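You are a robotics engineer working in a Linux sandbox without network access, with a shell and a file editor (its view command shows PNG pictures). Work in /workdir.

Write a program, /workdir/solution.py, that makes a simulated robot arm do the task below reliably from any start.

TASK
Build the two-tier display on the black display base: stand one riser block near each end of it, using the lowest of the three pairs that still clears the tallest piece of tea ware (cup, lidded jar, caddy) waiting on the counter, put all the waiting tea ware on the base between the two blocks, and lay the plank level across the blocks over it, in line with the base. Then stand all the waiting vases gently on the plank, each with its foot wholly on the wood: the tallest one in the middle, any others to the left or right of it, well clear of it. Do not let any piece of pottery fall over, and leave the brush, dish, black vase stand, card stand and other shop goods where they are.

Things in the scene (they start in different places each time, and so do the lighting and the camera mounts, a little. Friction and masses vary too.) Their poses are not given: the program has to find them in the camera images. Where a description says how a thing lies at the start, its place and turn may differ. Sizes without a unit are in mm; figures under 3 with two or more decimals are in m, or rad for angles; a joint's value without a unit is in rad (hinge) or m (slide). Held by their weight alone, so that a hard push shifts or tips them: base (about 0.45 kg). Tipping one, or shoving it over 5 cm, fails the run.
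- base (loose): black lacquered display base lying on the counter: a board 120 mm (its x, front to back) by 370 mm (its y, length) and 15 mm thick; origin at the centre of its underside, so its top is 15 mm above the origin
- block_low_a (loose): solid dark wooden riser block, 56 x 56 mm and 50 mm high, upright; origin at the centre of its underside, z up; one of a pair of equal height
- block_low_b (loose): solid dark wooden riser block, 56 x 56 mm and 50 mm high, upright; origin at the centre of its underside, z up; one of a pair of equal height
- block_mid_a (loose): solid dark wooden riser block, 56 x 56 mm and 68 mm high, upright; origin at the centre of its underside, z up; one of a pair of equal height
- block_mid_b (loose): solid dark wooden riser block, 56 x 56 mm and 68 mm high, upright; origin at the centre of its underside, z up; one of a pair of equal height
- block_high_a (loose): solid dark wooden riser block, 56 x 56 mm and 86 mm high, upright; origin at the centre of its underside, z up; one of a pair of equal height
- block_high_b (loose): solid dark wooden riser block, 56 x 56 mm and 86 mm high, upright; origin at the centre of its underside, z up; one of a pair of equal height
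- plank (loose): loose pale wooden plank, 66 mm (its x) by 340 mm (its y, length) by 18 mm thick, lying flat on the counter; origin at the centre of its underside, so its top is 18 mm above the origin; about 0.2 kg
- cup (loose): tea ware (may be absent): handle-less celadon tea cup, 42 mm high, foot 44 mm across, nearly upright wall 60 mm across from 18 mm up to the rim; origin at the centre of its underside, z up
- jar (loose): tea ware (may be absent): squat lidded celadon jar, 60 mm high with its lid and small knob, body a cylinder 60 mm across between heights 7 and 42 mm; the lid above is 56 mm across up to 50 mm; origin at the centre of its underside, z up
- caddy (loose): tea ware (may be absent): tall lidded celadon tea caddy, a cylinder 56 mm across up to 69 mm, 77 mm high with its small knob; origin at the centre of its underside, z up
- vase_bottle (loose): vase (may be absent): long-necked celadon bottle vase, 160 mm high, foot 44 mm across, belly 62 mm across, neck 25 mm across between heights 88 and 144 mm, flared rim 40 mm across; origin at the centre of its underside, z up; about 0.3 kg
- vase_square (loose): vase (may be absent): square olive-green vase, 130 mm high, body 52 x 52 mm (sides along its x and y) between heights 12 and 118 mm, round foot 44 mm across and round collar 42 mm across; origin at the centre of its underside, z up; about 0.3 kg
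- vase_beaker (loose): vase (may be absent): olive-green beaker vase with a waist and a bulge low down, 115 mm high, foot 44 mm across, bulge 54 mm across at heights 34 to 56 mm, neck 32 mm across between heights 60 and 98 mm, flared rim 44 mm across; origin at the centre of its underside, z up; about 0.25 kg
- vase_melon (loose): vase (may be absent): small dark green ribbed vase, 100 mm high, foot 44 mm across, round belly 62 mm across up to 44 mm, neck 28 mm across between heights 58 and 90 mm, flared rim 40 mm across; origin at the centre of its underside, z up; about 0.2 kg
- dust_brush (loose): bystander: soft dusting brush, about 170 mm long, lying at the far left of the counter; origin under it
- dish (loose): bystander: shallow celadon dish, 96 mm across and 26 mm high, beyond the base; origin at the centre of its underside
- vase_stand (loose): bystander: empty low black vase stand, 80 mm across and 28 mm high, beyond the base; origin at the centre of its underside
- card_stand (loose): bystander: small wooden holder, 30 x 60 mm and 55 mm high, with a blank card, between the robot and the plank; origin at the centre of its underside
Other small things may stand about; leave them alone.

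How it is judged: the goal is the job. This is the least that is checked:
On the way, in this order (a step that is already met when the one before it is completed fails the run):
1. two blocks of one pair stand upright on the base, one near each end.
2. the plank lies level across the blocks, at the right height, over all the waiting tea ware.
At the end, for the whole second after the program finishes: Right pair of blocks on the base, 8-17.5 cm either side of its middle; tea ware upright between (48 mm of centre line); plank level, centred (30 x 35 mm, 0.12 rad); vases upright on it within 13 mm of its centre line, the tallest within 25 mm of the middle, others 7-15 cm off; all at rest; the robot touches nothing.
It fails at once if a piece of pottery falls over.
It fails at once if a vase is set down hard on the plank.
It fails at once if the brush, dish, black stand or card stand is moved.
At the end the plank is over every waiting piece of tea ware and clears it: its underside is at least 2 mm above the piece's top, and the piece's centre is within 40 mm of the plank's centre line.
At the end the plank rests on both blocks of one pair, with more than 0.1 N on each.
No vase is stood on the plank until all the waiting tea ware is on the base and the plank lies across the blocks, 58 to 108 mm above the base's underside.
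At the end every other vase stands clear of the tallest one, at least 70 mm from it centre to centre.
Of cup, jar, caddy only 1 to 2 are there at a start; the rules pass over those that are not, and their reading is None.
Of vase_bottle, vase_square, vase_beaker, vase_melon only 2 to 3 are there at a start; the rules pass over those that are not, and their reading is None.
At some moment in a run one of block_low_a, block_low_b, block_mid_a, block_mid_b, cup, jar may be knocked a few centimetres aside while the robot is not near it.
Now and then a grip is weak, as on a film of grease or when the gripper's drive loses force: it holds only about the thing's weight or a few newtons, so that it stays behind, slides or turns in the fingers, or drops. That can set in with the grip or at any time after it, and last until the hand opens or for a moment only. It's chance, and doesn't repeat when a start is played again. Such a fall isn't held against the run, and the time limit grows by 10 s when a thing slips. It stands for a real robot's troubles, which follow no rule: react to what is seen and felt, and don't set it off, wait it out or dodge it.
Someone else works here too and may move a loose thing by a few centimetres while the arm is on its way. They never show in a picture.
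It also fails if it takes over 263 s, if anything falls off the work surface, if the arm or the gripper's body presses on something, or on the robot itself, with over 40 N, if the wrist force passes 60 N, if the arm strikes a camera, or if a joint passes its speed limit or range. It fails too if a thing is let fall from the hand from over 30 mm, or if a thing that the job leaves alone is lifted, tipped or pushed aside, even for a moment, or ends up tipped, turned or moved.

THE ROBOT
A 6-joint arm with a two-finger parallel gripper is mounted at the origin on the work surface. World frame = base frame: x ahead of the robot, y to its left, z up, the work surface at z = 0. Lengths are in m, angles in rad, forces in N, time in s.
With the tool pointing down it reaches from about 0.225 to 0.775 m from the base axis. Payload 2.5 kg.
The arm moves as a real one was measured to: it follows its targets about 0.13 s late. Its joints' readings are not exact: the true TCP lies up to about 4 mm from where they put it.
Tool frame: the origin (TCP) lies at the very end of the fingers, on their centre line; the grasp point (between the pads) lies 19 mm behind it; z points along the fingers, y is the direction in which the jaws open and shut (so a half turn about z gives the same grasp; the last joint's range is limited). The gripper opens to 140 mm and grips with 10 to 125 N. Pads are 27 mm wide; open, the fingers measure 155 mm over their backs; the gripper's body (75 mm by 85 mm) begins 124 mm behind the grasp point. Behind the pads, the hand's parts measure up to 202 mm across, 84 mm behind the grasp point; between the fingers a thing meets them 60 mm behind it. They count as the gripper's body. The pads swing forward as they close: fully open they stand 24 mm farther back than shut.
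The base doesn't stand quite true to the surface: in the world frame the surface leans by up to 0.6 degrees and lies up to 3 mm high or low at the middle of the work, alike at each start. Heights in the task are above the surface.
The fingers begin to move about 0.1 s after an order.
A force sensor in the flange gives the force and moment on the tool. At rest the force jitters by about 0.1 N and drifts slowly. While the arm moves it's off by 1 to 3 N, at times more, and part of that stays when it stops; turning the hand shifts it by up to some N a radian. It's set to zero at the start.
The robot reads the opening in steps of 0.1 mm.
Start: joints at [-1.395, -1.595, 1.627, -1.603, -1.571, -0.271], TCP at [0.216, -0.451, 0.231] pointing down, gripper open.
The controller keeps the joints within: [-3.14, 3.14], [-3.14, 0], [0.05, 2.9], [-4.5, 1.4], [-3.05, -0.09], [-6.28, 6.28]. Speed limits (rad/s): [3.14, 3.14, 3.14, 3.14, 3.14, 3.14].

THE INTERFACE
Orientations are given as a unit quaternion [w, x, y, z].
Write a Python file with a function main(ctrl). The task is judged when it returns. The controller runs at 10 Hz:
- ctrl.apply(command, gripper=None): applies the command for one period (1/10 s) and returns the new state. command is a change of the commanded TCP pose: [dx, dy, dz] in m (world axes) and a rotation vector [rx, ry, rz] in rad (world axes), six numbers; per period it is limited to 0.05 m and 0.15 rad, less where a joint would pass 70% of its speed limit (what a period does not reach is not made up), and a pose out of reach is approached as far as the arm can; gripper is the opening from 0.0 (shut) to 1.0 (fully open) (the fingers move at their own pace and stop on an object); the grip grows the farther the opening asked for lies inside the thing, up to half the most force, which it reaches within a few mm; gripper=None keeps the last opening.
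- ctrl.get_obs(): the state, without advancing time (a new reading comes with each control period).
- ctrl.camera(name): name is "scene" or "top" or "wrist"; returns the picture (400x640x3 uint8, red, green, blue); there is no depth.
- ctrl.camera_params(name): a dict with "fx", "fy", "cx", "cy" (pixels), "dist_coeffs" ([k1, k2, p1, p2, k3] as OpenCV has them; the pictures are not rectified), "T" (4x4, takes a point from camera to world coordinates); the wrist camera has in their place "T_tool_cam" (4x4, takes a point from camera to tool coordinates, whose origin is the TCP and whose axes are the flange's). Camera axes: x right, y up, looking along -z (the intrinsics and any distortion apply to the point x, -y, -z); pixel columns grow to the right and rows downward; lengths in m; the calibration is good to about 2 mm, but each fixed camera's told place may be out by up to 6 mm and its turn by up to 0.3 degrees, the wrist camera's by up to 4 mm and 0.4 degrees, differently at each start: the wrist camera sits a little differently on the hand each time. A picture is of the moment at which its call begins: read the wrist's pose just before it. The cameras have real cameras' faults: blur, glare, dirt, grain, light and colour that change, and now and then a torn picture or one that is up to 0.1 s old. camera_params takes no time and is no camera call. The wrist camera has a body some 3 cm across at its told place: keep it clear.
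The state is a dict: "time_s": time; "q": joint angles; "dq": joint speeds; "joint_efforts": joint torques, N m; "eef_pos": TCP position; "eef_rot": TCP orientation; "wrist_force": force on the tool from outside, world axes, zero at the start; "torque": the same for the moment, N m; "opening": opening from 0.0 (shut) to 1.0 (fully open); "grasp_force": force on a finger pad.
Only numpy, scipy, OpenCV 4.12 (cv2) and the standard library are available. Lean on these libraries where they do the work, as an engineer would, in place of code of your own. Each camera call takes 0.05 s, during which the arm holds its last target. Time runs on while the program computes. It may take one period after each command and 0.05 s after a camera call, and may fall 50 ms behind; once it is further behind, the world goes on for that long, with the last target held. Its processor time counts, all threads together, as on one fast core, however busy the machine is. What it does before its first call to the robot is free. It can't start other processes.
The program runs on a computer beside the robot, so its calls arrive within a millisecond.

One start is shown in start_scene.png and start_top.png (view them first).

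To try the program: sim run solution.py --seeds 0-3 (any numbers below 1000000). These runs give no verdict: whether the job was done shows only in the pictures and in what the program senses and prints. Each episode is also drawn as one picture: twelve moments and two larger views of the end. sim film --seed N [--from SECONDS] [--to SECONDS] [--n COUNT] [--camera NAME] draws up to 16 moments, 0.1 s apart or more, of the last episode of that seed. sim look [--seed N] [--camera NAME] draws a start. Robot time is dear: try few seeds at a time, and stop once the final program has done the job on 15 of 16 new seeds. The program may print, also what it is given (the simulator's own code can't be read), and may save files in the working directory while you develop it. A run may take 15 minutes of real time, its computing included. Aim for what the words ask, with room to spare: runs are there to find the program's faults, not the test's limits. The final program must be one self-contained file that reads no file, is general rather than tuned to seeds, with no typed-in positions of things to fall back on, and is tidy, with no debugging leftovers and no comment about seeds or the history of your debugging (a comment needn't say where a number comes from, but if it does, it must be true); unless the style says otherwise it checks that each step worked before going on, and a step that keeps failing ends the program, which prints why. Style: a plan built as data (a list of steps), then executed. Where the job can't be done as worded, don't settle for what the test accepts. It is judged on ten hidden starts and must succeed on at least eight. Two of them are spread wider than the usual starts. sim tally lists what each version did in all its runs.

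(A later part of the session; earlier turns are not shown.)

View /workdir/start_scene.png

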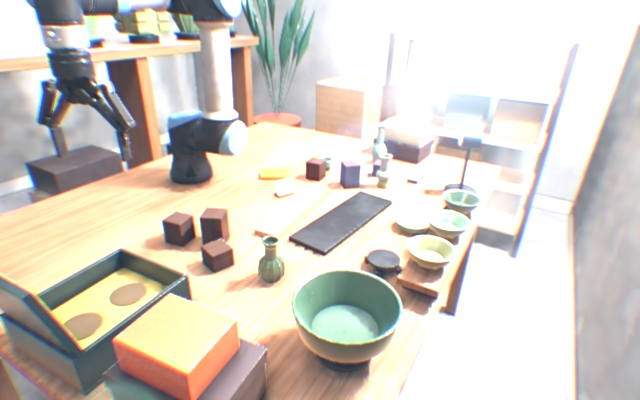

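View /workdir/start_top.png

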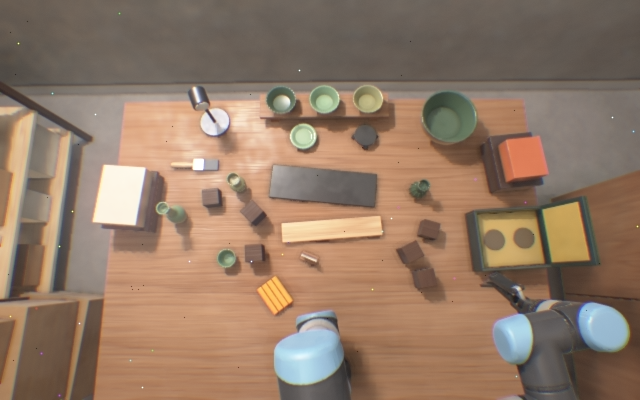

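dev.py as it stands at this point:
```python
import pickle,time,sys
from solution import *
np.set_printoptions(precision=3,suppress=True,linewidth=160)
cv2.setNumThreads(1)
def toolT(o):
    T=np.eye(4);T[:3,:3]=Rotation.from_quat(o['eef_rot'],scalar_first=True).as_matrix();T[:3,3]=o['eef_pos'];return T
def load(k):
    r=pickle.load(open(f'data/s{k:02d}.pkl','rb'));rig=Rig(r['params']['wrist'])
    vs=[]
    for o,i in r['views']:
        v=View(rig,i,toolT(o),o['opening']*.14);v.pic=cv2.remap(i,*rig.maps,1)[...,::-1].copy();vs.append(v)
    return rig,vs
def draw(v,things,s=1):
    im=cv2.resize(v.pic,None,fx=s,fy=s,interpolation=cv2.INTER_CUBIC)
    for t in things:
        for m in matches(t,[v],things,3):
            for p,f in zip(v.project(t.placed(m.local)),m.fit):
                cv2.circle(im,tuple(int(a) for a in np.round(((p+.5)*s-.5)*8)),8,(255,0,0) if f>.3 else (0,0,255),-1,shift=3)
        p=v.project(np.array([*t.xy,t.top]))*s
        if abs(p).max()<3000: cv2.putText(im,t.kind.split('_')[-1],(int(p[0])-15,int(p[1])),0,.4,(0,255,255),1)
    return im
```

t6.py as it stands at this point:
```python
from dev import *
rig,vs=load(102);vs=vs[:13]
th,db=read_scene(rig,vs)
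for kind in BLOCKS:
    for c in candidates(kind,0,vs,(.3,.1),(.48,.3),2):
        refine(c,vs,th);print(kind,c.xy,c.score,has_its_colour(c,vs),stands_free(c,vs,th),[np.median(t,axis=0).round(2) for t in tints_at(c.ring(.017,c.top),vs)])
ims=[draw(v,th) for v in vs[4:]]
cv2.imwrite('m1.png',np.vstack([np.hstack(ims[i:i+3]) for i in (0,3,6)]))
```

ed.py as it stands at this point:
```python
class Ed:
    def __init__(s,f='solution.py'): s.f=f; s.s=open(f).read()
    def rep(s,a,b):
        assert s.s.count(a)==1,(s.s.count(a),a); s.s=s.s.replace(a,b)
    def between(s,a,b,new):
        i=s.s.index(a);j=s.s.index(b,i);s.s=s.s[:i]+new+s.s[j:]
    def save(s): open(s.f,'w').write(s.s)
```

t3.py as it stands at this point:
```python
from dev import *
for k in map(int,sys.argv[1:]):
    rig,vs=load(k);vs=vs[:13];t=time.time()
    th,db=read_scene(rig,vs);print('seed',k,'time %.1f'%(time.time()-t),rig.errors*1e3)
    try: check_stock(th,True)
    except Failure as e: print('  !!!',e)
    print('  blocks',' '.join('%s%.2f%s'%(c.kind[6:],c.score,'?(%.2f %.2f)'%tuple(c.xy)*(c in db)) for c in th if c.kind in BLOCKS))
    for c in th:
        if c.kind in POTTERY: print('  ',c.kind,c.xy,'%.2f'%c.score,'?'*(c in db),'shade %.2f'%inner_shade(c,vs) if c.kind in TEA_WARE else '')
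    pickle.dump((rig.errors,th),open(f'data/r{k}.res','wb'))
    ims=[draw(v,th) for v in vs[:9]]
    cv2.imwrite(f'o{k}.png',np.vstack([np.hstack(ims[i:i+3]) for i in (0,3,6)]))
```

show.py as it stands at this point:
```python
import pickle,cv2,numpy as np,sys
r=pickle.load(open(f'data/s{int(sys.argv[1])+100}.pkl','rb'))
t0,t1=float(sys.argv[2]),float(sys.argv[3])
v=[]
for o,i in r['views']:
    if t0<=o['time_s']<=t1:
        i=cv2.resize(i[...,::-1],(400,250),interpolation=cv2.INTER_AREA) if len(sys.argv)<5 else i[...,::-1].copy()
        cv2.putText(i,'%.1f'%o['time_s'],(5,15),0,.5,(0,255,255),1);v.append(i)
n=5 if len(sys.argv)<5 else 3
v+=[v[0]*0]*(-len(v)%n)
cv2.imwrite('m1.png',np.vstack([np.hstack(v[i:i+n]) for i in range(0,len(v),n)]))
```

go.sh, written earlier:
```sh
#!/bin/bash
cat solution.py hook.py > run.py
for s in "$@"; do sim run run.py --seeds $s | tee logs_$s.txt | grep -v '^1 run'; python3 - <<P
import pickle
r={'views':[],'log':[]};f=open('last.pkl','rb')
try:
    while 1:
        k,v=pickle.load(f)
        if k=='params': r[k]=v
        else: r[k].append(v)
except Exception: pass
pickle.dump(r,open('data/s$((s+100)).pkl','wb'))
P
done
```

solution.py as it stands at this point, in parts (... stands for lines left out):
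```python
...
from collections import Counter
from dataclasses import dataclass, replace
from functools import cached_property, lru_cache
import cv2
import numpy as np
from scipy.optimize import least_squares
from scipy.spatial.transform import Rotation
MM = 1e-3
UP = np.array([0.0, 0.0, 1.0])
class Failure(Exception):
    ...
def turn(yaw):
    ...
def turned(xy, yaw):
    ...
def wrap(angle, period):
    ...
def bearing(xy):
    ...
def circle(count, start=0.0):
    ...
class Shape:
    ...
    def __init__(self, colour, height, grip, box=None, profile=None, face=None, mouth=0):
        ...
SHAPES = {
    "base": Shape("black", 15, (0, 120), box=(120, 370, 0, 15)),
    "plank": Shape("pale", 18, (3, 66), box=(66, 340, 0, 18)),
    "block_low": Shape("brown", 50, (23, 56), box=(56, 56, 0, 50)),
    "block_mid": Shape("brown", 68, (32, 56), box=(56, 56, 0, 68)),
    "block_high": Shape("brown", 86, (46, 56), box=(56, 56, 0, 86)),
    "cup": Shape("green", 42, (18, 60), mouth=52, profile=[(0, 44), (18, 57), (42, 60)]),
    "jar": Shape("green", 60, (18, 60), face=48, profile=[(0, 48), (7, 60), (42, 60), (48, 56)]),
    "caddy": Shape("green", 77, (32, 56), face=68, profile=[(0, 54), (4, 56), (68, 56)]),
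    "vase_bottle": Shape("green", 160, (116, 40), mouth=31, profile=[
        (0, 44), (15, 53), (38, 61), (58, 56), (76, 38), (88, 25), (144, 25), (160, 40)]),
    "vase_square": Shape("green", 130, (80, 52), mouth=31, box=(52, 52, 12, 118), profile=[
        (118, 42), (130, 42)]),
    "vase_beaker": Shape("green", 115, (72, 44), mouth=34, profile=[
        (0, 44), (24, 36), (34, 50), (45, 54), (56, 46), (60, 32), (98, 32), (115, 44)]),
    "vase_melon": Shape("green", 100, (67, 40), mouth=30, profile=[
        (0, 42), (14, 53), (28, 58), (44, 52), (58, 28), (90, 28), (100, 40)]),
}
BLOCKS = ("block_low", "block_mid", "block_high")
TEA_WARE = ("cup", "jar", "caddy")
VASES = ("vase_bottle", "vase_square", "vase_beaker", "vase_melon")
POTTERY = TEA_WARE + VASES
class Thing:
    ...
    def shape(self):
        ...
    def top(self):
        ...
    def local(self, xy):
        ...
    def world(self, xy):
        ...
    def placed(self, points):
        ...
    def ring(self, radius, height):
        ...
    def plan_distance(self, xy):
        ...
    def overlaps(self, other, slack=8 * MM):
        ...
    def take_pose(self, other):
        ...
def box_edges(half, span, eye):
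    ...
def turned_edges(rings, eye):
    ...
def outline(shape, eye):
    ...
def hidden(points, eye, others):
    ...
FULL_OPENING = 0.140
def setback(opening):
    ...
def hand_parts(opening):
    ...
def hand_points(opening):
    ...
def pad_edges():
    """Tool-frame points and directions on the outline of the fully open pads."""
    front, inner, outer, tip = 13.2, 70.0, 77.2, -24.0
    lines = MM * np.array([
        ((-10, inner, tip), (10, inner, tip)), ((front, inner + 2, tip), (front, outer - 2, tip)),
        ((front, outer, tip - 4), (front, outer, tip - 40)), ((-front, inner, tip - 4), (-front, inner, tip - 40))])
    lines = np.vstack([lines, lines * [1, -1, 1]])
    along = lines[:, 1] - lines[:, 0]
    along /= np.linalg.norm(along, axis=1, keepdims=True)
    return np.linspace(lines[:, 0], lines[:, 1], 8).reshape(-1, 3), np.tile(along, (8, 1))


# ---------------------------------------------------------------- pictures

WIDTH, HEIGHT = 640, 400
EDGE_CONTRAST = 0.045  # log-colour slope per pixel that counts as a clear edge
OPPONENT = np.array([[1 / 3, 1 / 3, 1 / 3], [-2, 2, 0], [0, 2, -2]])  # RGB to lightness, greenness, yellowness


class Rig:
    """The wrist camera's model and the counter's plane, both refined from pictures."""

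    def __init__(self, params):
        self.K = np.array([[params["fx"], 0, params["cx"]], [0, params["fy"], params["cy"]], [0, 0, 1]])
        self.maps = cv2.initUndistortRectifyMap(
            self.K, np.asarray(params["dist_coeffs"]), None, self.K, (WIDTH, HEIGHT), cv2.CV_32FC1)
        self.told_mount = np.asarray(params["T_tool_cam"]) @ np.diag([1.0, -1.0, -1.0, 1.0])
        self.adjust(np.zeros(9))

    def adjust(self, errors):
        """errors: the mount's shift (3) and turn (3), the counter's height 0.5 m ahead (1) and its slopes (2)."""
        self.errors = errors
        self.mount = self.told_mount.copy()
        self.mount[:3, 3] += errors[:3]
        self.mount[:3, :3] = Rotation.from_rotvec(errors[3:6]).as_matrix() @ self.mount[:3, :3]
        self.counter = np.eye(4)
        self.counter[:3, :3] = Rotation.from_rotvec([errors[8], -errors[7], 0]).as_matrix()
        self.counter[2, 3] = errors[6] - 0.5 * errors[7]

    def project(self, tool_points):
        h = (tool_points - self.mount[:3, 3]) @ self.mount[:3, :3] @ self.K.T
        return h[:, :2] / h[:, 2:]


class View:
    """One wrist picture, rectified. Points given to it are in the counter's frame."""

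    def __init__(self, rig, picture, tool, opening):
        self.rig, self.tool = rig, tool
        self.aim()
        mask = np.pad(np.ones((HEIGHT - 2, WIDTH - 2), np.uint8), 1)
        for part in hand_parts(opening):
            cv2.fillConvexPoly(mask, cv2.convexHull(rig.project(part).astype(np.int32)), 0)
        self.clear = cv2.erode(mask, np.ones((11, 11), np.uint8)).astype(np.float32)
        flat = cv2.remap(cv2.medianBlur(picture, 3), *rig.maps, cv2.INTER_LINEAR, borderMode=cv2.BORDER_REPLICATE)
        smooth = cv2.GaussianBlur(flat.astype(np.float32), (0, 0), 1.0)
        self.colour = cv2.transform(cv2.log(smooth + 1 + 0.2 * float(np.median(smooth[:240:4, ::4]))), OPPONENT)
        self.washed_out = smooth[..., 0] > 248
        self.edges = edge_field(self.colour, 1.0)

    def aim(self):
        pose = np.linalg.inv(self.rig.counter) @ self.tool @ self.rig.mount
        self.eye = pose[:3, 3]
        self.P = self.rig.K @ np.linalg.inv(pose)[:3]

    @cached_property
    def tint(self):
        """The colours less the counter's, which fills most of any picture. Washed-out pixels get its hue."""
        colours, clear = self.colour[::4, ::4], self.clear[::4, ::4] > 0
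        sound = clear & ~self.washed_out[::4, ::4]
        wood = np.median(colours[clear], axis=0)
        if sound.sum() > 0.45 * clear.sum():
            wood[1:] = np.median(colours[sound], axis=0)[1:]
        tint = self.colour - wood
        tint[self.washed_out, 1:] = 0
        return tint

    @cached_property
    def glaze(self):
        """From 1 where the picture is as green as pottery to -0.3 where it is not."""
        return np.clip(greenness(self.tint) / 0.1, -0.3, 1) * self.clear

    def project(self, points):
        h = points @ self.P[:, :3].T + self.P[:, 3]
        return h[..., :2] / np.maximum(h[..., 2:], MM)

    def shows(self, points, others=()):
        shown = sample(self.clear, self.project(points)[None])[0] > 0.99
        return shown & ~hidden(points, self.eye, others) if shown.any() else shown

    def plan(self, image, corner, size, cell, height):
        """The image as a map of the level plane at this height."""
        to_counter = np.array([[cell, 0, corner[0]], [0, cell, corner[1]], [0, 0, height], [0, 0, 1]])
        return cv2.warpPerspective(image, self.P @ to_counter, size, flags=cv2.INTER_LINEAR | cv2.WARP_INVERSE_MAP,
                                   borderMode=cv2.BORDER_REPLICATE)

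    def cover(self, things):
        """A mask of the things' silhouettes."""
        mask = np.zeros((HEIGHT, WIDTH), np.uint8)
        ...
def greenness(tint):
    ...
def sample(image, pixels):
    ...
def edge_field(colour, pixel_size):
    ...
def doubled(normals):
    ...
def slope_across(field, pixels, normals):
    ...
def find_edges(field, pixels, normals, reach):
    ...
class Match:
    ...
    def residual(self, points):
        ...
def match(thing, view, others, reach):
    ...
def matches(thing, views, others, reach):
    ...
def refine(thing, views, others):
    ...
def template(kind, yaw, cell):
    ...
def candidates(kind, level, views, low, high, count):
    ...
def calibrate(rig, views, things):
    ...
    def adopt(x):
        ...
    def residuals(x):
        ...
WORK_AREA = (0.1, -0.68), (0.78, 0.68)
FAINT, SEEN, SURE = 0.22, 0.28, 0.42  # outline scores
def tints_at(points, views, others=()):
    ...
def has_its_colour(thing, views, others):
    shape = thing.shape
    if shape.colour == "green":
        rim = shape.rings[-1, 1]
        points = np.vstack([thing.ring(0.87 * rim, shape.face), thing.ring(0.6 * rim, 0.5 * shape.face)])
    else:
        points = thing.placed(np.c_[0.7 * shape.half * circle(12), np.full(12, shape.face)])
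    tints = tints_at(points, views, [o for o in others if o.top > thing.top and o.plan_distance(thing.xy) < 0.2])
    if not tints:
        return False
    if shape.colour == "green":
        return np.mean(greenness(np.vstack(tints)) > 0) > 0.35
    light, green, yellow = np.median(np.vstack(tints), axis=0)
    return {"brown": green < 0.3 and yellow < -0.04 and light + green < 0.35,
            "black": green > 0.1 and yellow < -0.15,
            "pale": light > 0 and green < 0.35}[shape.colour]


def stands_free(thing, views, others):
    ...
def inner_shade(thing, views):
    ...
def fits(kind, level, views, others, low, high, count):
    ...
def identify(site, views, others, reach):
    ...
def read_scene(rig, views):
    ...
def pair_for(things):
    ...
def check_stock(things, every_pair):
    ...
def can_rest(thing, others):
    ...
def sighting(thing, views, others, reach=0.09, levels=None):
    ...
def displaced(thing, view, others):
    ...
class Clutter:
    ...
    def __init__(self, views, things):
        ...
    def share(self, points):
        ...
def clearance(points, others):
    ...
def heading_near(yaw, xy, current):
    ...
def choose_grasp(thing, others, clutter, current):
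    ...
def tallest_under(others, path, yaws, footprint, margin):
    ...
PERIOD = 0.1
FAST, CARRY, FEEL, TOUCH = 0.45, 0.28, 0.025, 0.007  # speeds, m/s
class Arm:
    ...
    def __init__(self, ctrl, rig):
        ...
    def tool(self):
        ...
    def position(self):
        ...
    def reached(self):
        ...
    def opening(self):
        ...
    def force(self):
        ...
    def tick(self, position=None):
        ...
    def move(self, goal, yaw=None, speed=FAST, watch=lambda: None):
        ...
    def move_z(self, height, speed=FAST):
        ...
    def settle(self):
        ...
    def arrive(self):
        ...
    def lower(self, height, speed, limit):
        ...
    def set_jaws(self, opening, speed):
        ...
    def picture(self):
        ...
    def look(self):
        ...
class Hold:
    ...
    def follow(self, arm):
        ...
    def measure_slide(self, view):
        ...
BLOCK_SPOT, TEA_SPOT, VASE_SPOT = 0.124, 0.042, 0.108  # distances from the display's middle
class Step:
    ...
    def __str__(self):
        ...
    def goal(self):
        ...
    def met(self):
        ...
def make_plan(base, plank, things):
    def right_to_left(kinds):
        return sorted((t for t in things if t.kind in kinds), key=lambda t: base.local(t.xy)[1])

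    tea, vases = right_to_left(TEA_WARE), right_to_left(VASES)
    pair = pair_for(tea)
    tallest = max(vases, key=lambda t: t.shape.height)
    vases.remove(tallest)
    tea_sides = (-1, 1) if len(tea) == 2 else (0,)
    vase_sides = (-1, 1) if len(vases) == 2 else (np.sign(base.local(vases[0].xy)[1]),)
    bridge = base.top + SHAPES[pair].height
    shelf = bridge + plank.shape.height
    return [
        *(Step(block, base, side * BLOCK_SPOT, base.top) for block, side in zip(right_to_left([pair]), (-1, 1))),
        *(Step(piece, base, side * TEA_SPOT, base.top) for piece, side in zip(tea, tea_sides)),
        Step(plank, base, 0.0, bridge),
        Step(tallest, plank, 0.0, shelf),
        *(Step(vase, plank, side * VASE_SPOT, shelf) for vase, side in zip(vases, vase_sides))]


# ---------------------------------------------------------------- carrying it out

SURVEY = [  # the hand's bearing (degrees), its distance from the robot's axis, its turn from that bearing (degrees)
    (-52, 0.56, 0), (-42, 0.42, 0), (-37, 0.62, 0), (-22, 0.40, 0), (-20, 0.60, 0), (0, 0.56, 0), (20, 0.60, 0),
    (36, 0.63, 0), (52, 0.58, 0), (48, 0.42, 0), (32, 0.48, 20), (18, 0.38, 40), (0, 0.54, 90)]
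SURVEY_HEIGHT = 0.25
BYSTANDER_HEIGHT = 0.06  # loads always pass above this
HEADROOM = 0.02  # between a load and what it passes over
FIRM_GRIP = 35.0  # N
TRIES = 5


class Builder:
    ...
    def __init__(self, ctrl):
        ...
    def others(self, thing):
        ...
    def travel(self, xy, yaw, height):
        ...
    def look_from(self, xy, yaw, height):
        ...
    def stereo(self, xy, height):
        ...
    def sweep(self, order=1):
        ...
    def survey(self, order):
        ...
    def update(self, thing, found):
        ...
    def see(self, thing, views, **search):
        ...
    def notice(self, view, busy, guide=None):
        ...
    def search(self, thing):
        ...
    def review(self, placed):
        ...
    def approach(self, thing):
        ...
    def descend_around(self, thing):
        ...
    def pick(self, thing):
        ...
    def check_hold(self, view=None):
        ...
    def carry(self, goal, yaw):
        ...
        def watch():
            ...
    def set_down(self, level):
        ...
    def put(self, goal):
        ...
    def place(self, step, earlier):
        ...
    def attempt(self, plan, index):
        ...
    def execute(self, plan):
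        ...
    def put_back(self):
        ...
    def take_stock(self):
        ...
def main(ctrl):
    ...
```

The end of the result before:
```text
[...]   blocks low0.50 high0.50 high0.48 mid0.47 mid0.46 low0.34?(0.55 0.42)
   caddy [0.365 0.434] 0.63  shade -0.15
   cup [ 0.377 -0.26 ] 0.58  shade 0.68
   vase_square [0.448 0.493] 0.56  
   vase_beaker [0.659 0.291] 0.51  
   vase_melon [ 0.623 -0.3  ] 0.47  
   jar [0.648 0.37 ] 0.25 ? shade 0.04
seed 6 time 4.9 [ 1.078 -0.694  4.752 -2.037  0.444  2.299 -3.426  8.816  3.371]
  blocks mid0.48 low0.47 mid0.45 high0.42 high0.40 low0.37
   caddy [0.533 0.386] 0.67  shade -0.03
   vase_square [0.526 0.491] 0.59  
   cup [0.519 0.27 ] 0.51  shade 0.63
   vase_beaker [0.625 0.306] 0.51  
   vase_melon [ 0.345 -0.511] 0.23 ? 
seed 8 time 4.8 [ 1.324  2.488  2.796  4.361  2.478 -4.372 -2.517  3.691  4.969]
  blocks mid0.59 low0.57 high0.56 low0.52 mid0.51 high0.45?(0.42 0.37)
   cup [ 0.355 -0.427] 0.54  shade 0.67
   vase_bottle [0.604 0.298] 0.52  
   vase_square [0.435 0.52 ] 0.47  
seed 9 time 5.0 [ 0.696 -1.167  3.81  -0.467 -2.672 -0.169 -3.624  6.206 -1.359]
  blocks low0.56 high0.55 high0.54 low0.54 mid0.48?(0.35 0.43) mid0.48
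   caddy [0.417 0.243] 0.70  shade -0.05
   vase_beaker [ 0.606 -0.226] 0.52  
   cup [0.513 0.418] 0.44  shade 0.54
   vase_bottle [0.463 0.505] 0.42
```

```bash
cd /workdir; cat > t6.py <<'E'
from dev import *
rig,vs=load(100);cl=vs[13:15];vs=vs[:13]
th,db=read_scene(rig,vs);th=th[:-1]
for kind in POTTERY:
    for c in candidates(kind,0,vs,(.43,.5),(.49,.56),1):
        refine(c,vs,th);print(kind,c.xy,c.score,has_its_colour(c,vs,th),stands_free(c,vs,th),[np.median(t,axis=0).round(2) for t in tints_at(c.ring(.019,c.top),vs)])
ims=[draw(v,th) for v in vs[6:12]]
cv2.imwrite('m1.png',np.vstack([np.hstack(ims[i:i+3]) for i in (0,3)]))
E
python3 t6.py
```

View /workdir/m1.png

```text
cup [0.459 0.533] 0.23768317397133856 False True [array([-0.38,  0.2 ,  0.29], dtype=float32), array([-0.01,  0.07,  0.07], dtype=float32), array([0.03, 0.19, 0.06], dtype=float32)]
jar [0.463 0.53 ] 0.2504806229565769 False True [array([-0.37,  0.23,  0.23], dtype=float32), array([0.02, 0.03, 0.05], dtype=float32), array([-0.04,  0.19,  0.12], dtype=float32)]
caddy [0.465 0.528] 0.2864063619714121 False True [array([-0.54,  0.1 ,  0.33], dtype=float32), array([-0.02,  0.05,  0.06], dtype=float32), array([-0.05,  0.19,  0.12], dtype=float32)]
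vase_bottle [0.46  0.524] 0.18884583940696595 True True [array([0.08, 0.  , 0.  ], dtype=float32), array([-0.11,  0.06,  0.08], dtype=float32)]
vase_square [0.456 0.52 ] 0.21286661388363337 False True [array([0.07, 0.  , 0.  ], dtype=float32), array([-0.23,  0.11,  0.04], dtype=float32)]
vase_beaker [0.462 0.527] 0.4057033342428888 True True [array([0.07, 0.04, 0.  ], dtype=float32), array([-0.01,  0.18,  0.09], dtype=float32)]
vase_melon [0.46 0.53] 0.2735354963261704 True True [array([-0.11,  0.04,  0.04], dtype=float32), array([-0.04,  0.19,  0.11], dtype=float32)]
```

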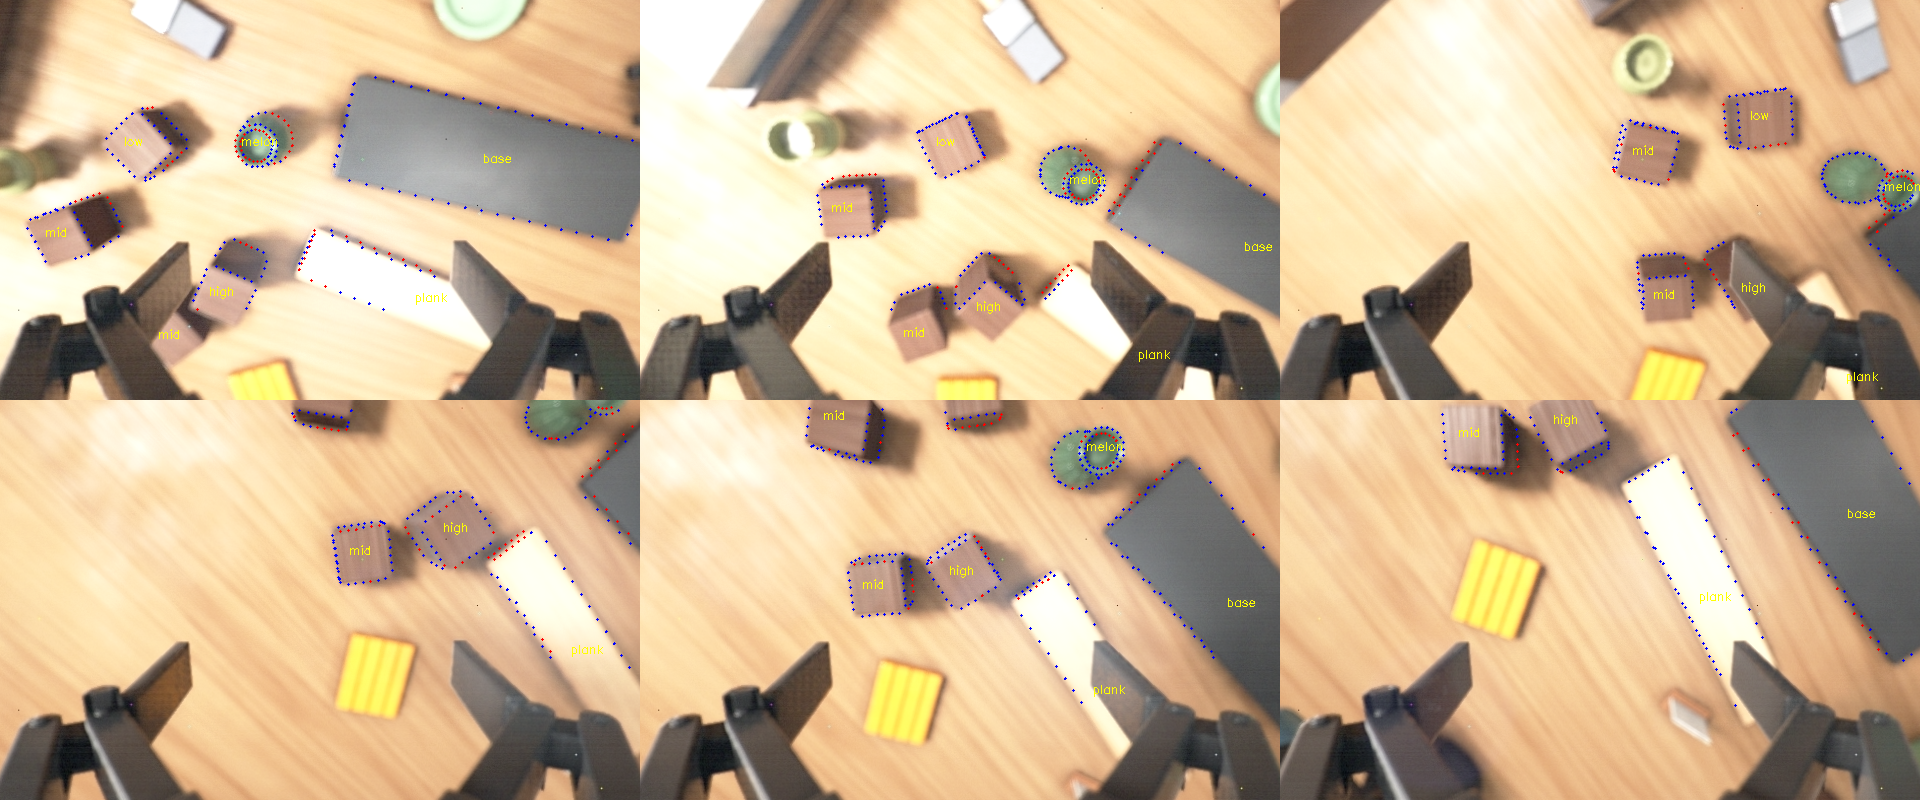

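```bash
cd /workdir; python3 - <<'E'
from ed import Ed
e=Ed()
e.between("    @cached_property\n    def tint","    @cached_property\n    def glaze",'''    @cached_property
    def tint(self):
        """The colours less the counter's, which fills most of any picture.

        Overexposure bleaches colours: that is made up for, and washed-out pixels get the counter's hue.
        """
        colours, clear = self.colour[::4, ::4], self.clear[::4, ::4] > 0
        sound = clear & ~self.washed_out[::4, ::4]
        bleached = 1 - sound.sum() / clear.sum()
        wood = np.median(colours[clear], axis=0)
        if bleached < 0.55:
            wood[1:] = np.median(colours[sound], axis=0)[1:]
        tint = (self.colour - wood) * np.float32([1, 1 + 0.7 * bleached, 1])
        tint[self.washed_out, 1:] = 0
        return tint

''')
e.rep("> 0) > 0.35","> 0) > 0.25")
e.between("    (-52, 0.56, 0)","SURVEY_HEIGHT =",'''    (-54, 0.55, 0), (-43, 0.42, 0), (-40, 0.63, 0), (-22, 0.40, 0), (-23, 0.63, 0), (0, 0.56, 0), (20, 0.62, 0),
    (35, 0.65, 0), (49, 0.66, 0), (56, 0.52, 0), (42, 0.40, 0), (32, 0.50, 20), (18, 0.38, 40), (0, 0.54, 90)]
''')
e.save()
E
export OMP_NUM_THREADS=1 OPENBLAS_NUM_THREADS=1; python3 t3.py 100 0 | cut -c1-200; sed -i 's/vs=vs\[:13\]/vs=vs[:14]/' t3.py; ./go.sh 0 2 3 5
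```

```text
seed 100 time 5.6 [ 2.794 -1.032  4.094 -5.052 -0.744  2.457 -4.2    2.901 -2.803]
  blocks high0.51 mid0.50 low0.50 mid0.50 low0.46 high0.45
   vase_bottle [ 0.602 -0.324] 0.58  
   jar [ 0.311 -0.361] 0.56  shade -0.09
   vase_melon [0.586 0.279] 0.48  
   vase_beaker [0.463 0.527] 0.40  
seed 0 time 4.7 [ 3.097 -1.299  3.348 -5.062  0.12   1.301 -2.911  3.188 -1.555]
  blocks mid0.56 high0.53 mid0.53 high0.48 low0.45 low0.41
   vase_bottle [ 0.603 -0.324] 0.53  
   jar [ 0.312 -0.362] 0.53  shade -0.10
   vase_melon [0.587 0.28 ] 0.48  
   vase_beaker [0.461 0.529] 0.39  
seed 0: ran (159.55 s, 5.4 s of it while the program computed)
  peaks (forces smoothed over 0.04 s; joint_speed as a share of its limit): {'wrist_N': 22.59, 'joint_speed': 0.43}; upsets: ['block_low_b knocked at 46.3 s']
  printed:
    found: jar, vase_bottle, vase_melon, vase_beaker
     17.9 s: block_mid to -124 mm along the base
     43.3 s: block_mid to +124 mm along the base
     62.6 s: jar to +0 mm along the base
           see 65.0 jar ('0.53', array([-0.3, -3.1]), '0.00', 0.0)
     81.3 s: plank to +0 mm along the base
           touch 87.7 limit 3 at +12.2 tips 6.2
     98.5 s: vase_bottle to +0 mm along the plank
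           noticed 101.4 block_low 0.48 [-68.  10.]
           see 116.0 vase_bottle ('0.33', array([-0.3, -0.6]), '0.00', 0.101)
    116.0 s: vase_melon to -108 mm along the plank
           see 119.9 vase_melon ('0.30', array([-0.5, -1. ]), '0.00', 0.0)
           see 136.4 vase_bottle None
    136.4 s: vase_bottle to +0 mm along the plank
           see 139.8 vase_bottle ('0.49', array([-2.5, -2.3]), '1.45', 0.101)
    139.8 s: vase_beaker to +108 mm along the plank
    the display is built
seed 0 drawn, picture: /workdir/pics/film_23_0.png
seed 2: ran (46.58 s, 5.92 s of it while the program computed)
  peaks (forces smoothed over 0.04 s; joint_speed as a share of its limit): {'wrist_N': 1.69, 'joint_speed': 0.48}; upsets: ['block_low_a was moved 19 mm at 30.8 s']
  printed:
           inspect block_low 0.35 [0.375 0.203] -> ('block_low', '0.30 0.09', array([0.376, 0.201]))
           inspect block_mid 0.36 [ 0.482 -0.318] -> ('block_mid', '0.30 0.07', array([ 0.482, -0.318]))
    found: vase_bottle, cup, vase_melon
     30.2 s: block_low to -124 mm along the base
           see 31.5 block_low None
      block_low is not where it was
     31.5 s: block_low to -124 mm along the base
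           see 33.7 block_low ('0.35', array([16.3, -8.1]), '0.02', 0.0)
           see 34.9 block_low None
      block_low is not where it was
     34.9 s: block_low to -124 mm along the base
           see 37.2 block_low ('0.35', array([ 0.2, -0.1]), '-0.01', 0.0)
           see 38.3 block_low None
      block_low is not where it was
     38.3 s: block_low to -124 mm along the base
           see 40.6 block_low ('0.36', array([-0.1,  0.2]), '-0.01', 0.0)
           see 41.8 block_low None
      block_low is not where it was
     41.8 s: block_low to -124 mm along the base
           see 45.2 block_low None
      block_low is not where it was
    stopped: block_low to -124 mm along the base keeps failing: block_low is not where it was
seed 2 drawn, picture: /workdir/pics/film_24_2.png
seed 3: stopped at 263.01 s: out of time (263.01 s, 7.53 s of it while the program computed)
  peaks (forces smoothed over 0.04 s; joint_speed as a share of its limit): {'wrist_N': 19.29, 'joint_speed': 0.55}; upsets: ['block_low_a was moved 25 mm at 9.6 s', 'cup knocked at 39.1 s']
  printed:
           inspect jar 0.22 [0.648 0.375] -> ('jar', '0.25 0.05', array([0.654, 0.372]))
    found: caddy, vase_square, vase_beaker, cup, vase_melon
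     27.4 s: block_high to -124 mm along the base
           see 32.1 block_high ('0.33', array([ 0.8, -1.1]), '-0.01', 0.0)
     46.0 s: block_high to +124 mm along the base
     64.1 s: cup to -42 mm along the base
           see 66.1 cup ('0.43', array([-21.5,  70.2]), '0.00', 0.0)
     83.8 s: caddy to +42 mm along the base
           see 103.0 cup ('0.44', array([-3.7, -0.8]), '0.00', 0.015)
    103.0 s: plank to +0 mm along the base
           touch 109.8 limit 3 at +11.4 tips 5.4
    119.1 s: vase_square to +0 mm along the plank
    137.2 s: vase_melon to -108 mm along the plank
    156.0 s: cup to -42 mm along the base
           see 225.2 cup ('0.36', array([ 0.9, -0.7]), '0.00', 0.015)
    238.6 s: plank to +0 mm along the base
           touch 245.4 limit 3 at +11.4 tips 5.4
    254.6 s: vase_square to +0 mm along the plank
seed 3 drawn, picture: /workdir/pics/film_25_3.png
seed 5: ran (175.72 s, 6.72 s of it while the program computed)
  peaks (forces smoothed over 0.04 s; joint_speed as a share of its limit): {'wrist_N': 14.58, 'joint_speed': 0.51}; upsets: ['jar knocked at 54.2 s']
  printed:
    found: caddy, jar, vase_bottle, vase_square, vase_melon
     17.9 s: block_high to -124 mm along the base
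     42.6 s: block_high to +124 mm along the base
     60.8 s: caddy to -42 mm along the base
           noticed 62.7 jar 0.61 [ 16. -37.]
           see 80.8 block_high ('0.48', array([0.5, 3.7]), '0.02', 0.015)
     80.8 s: jar to +42 mm along the base
           see 100.5 block_high None
           see 100.5 block_high ('0.65', array([-0.4, -3.6]), '-0.02', 0.015)
    100.5 s: block_high to -124 mm along the base
    104.3 s: plank to +0 mm along the base
           see 106.6 plank ('0.72', array([-0.5, -3.1]), '0.00', 0.0)
           touch 111.7 limit 3 at +11.6 tips 5.6
    120.8 s: vase_bottle to +0 mm along the plank
    136.7 s: vase_square to -108 mm along the plank
    155.2 s: vase_melon to +108 mm along the plank
           see 157.6 vase_melon ('0.47', array([ 0.9, -7.1]), '0.00', 0.0)
           see 174.4 vase_melon ('0.49', array([-1.6, -4.4]), '-3.12', 0.119)
    the display is built
seed 5 drawn, picture: /workdir/pics/film_26_5.png
```

```bash
cd /workdir; python3 show.py 2 24 39 big; cp m1.png m2.png; python3 show.py 3 145 157 big; cp m1.png m3.png; python3 show.py 5 100 104.4 big
```

View /workdir/m2.png

View /workdir/m3.png

View /workdir/m1.png

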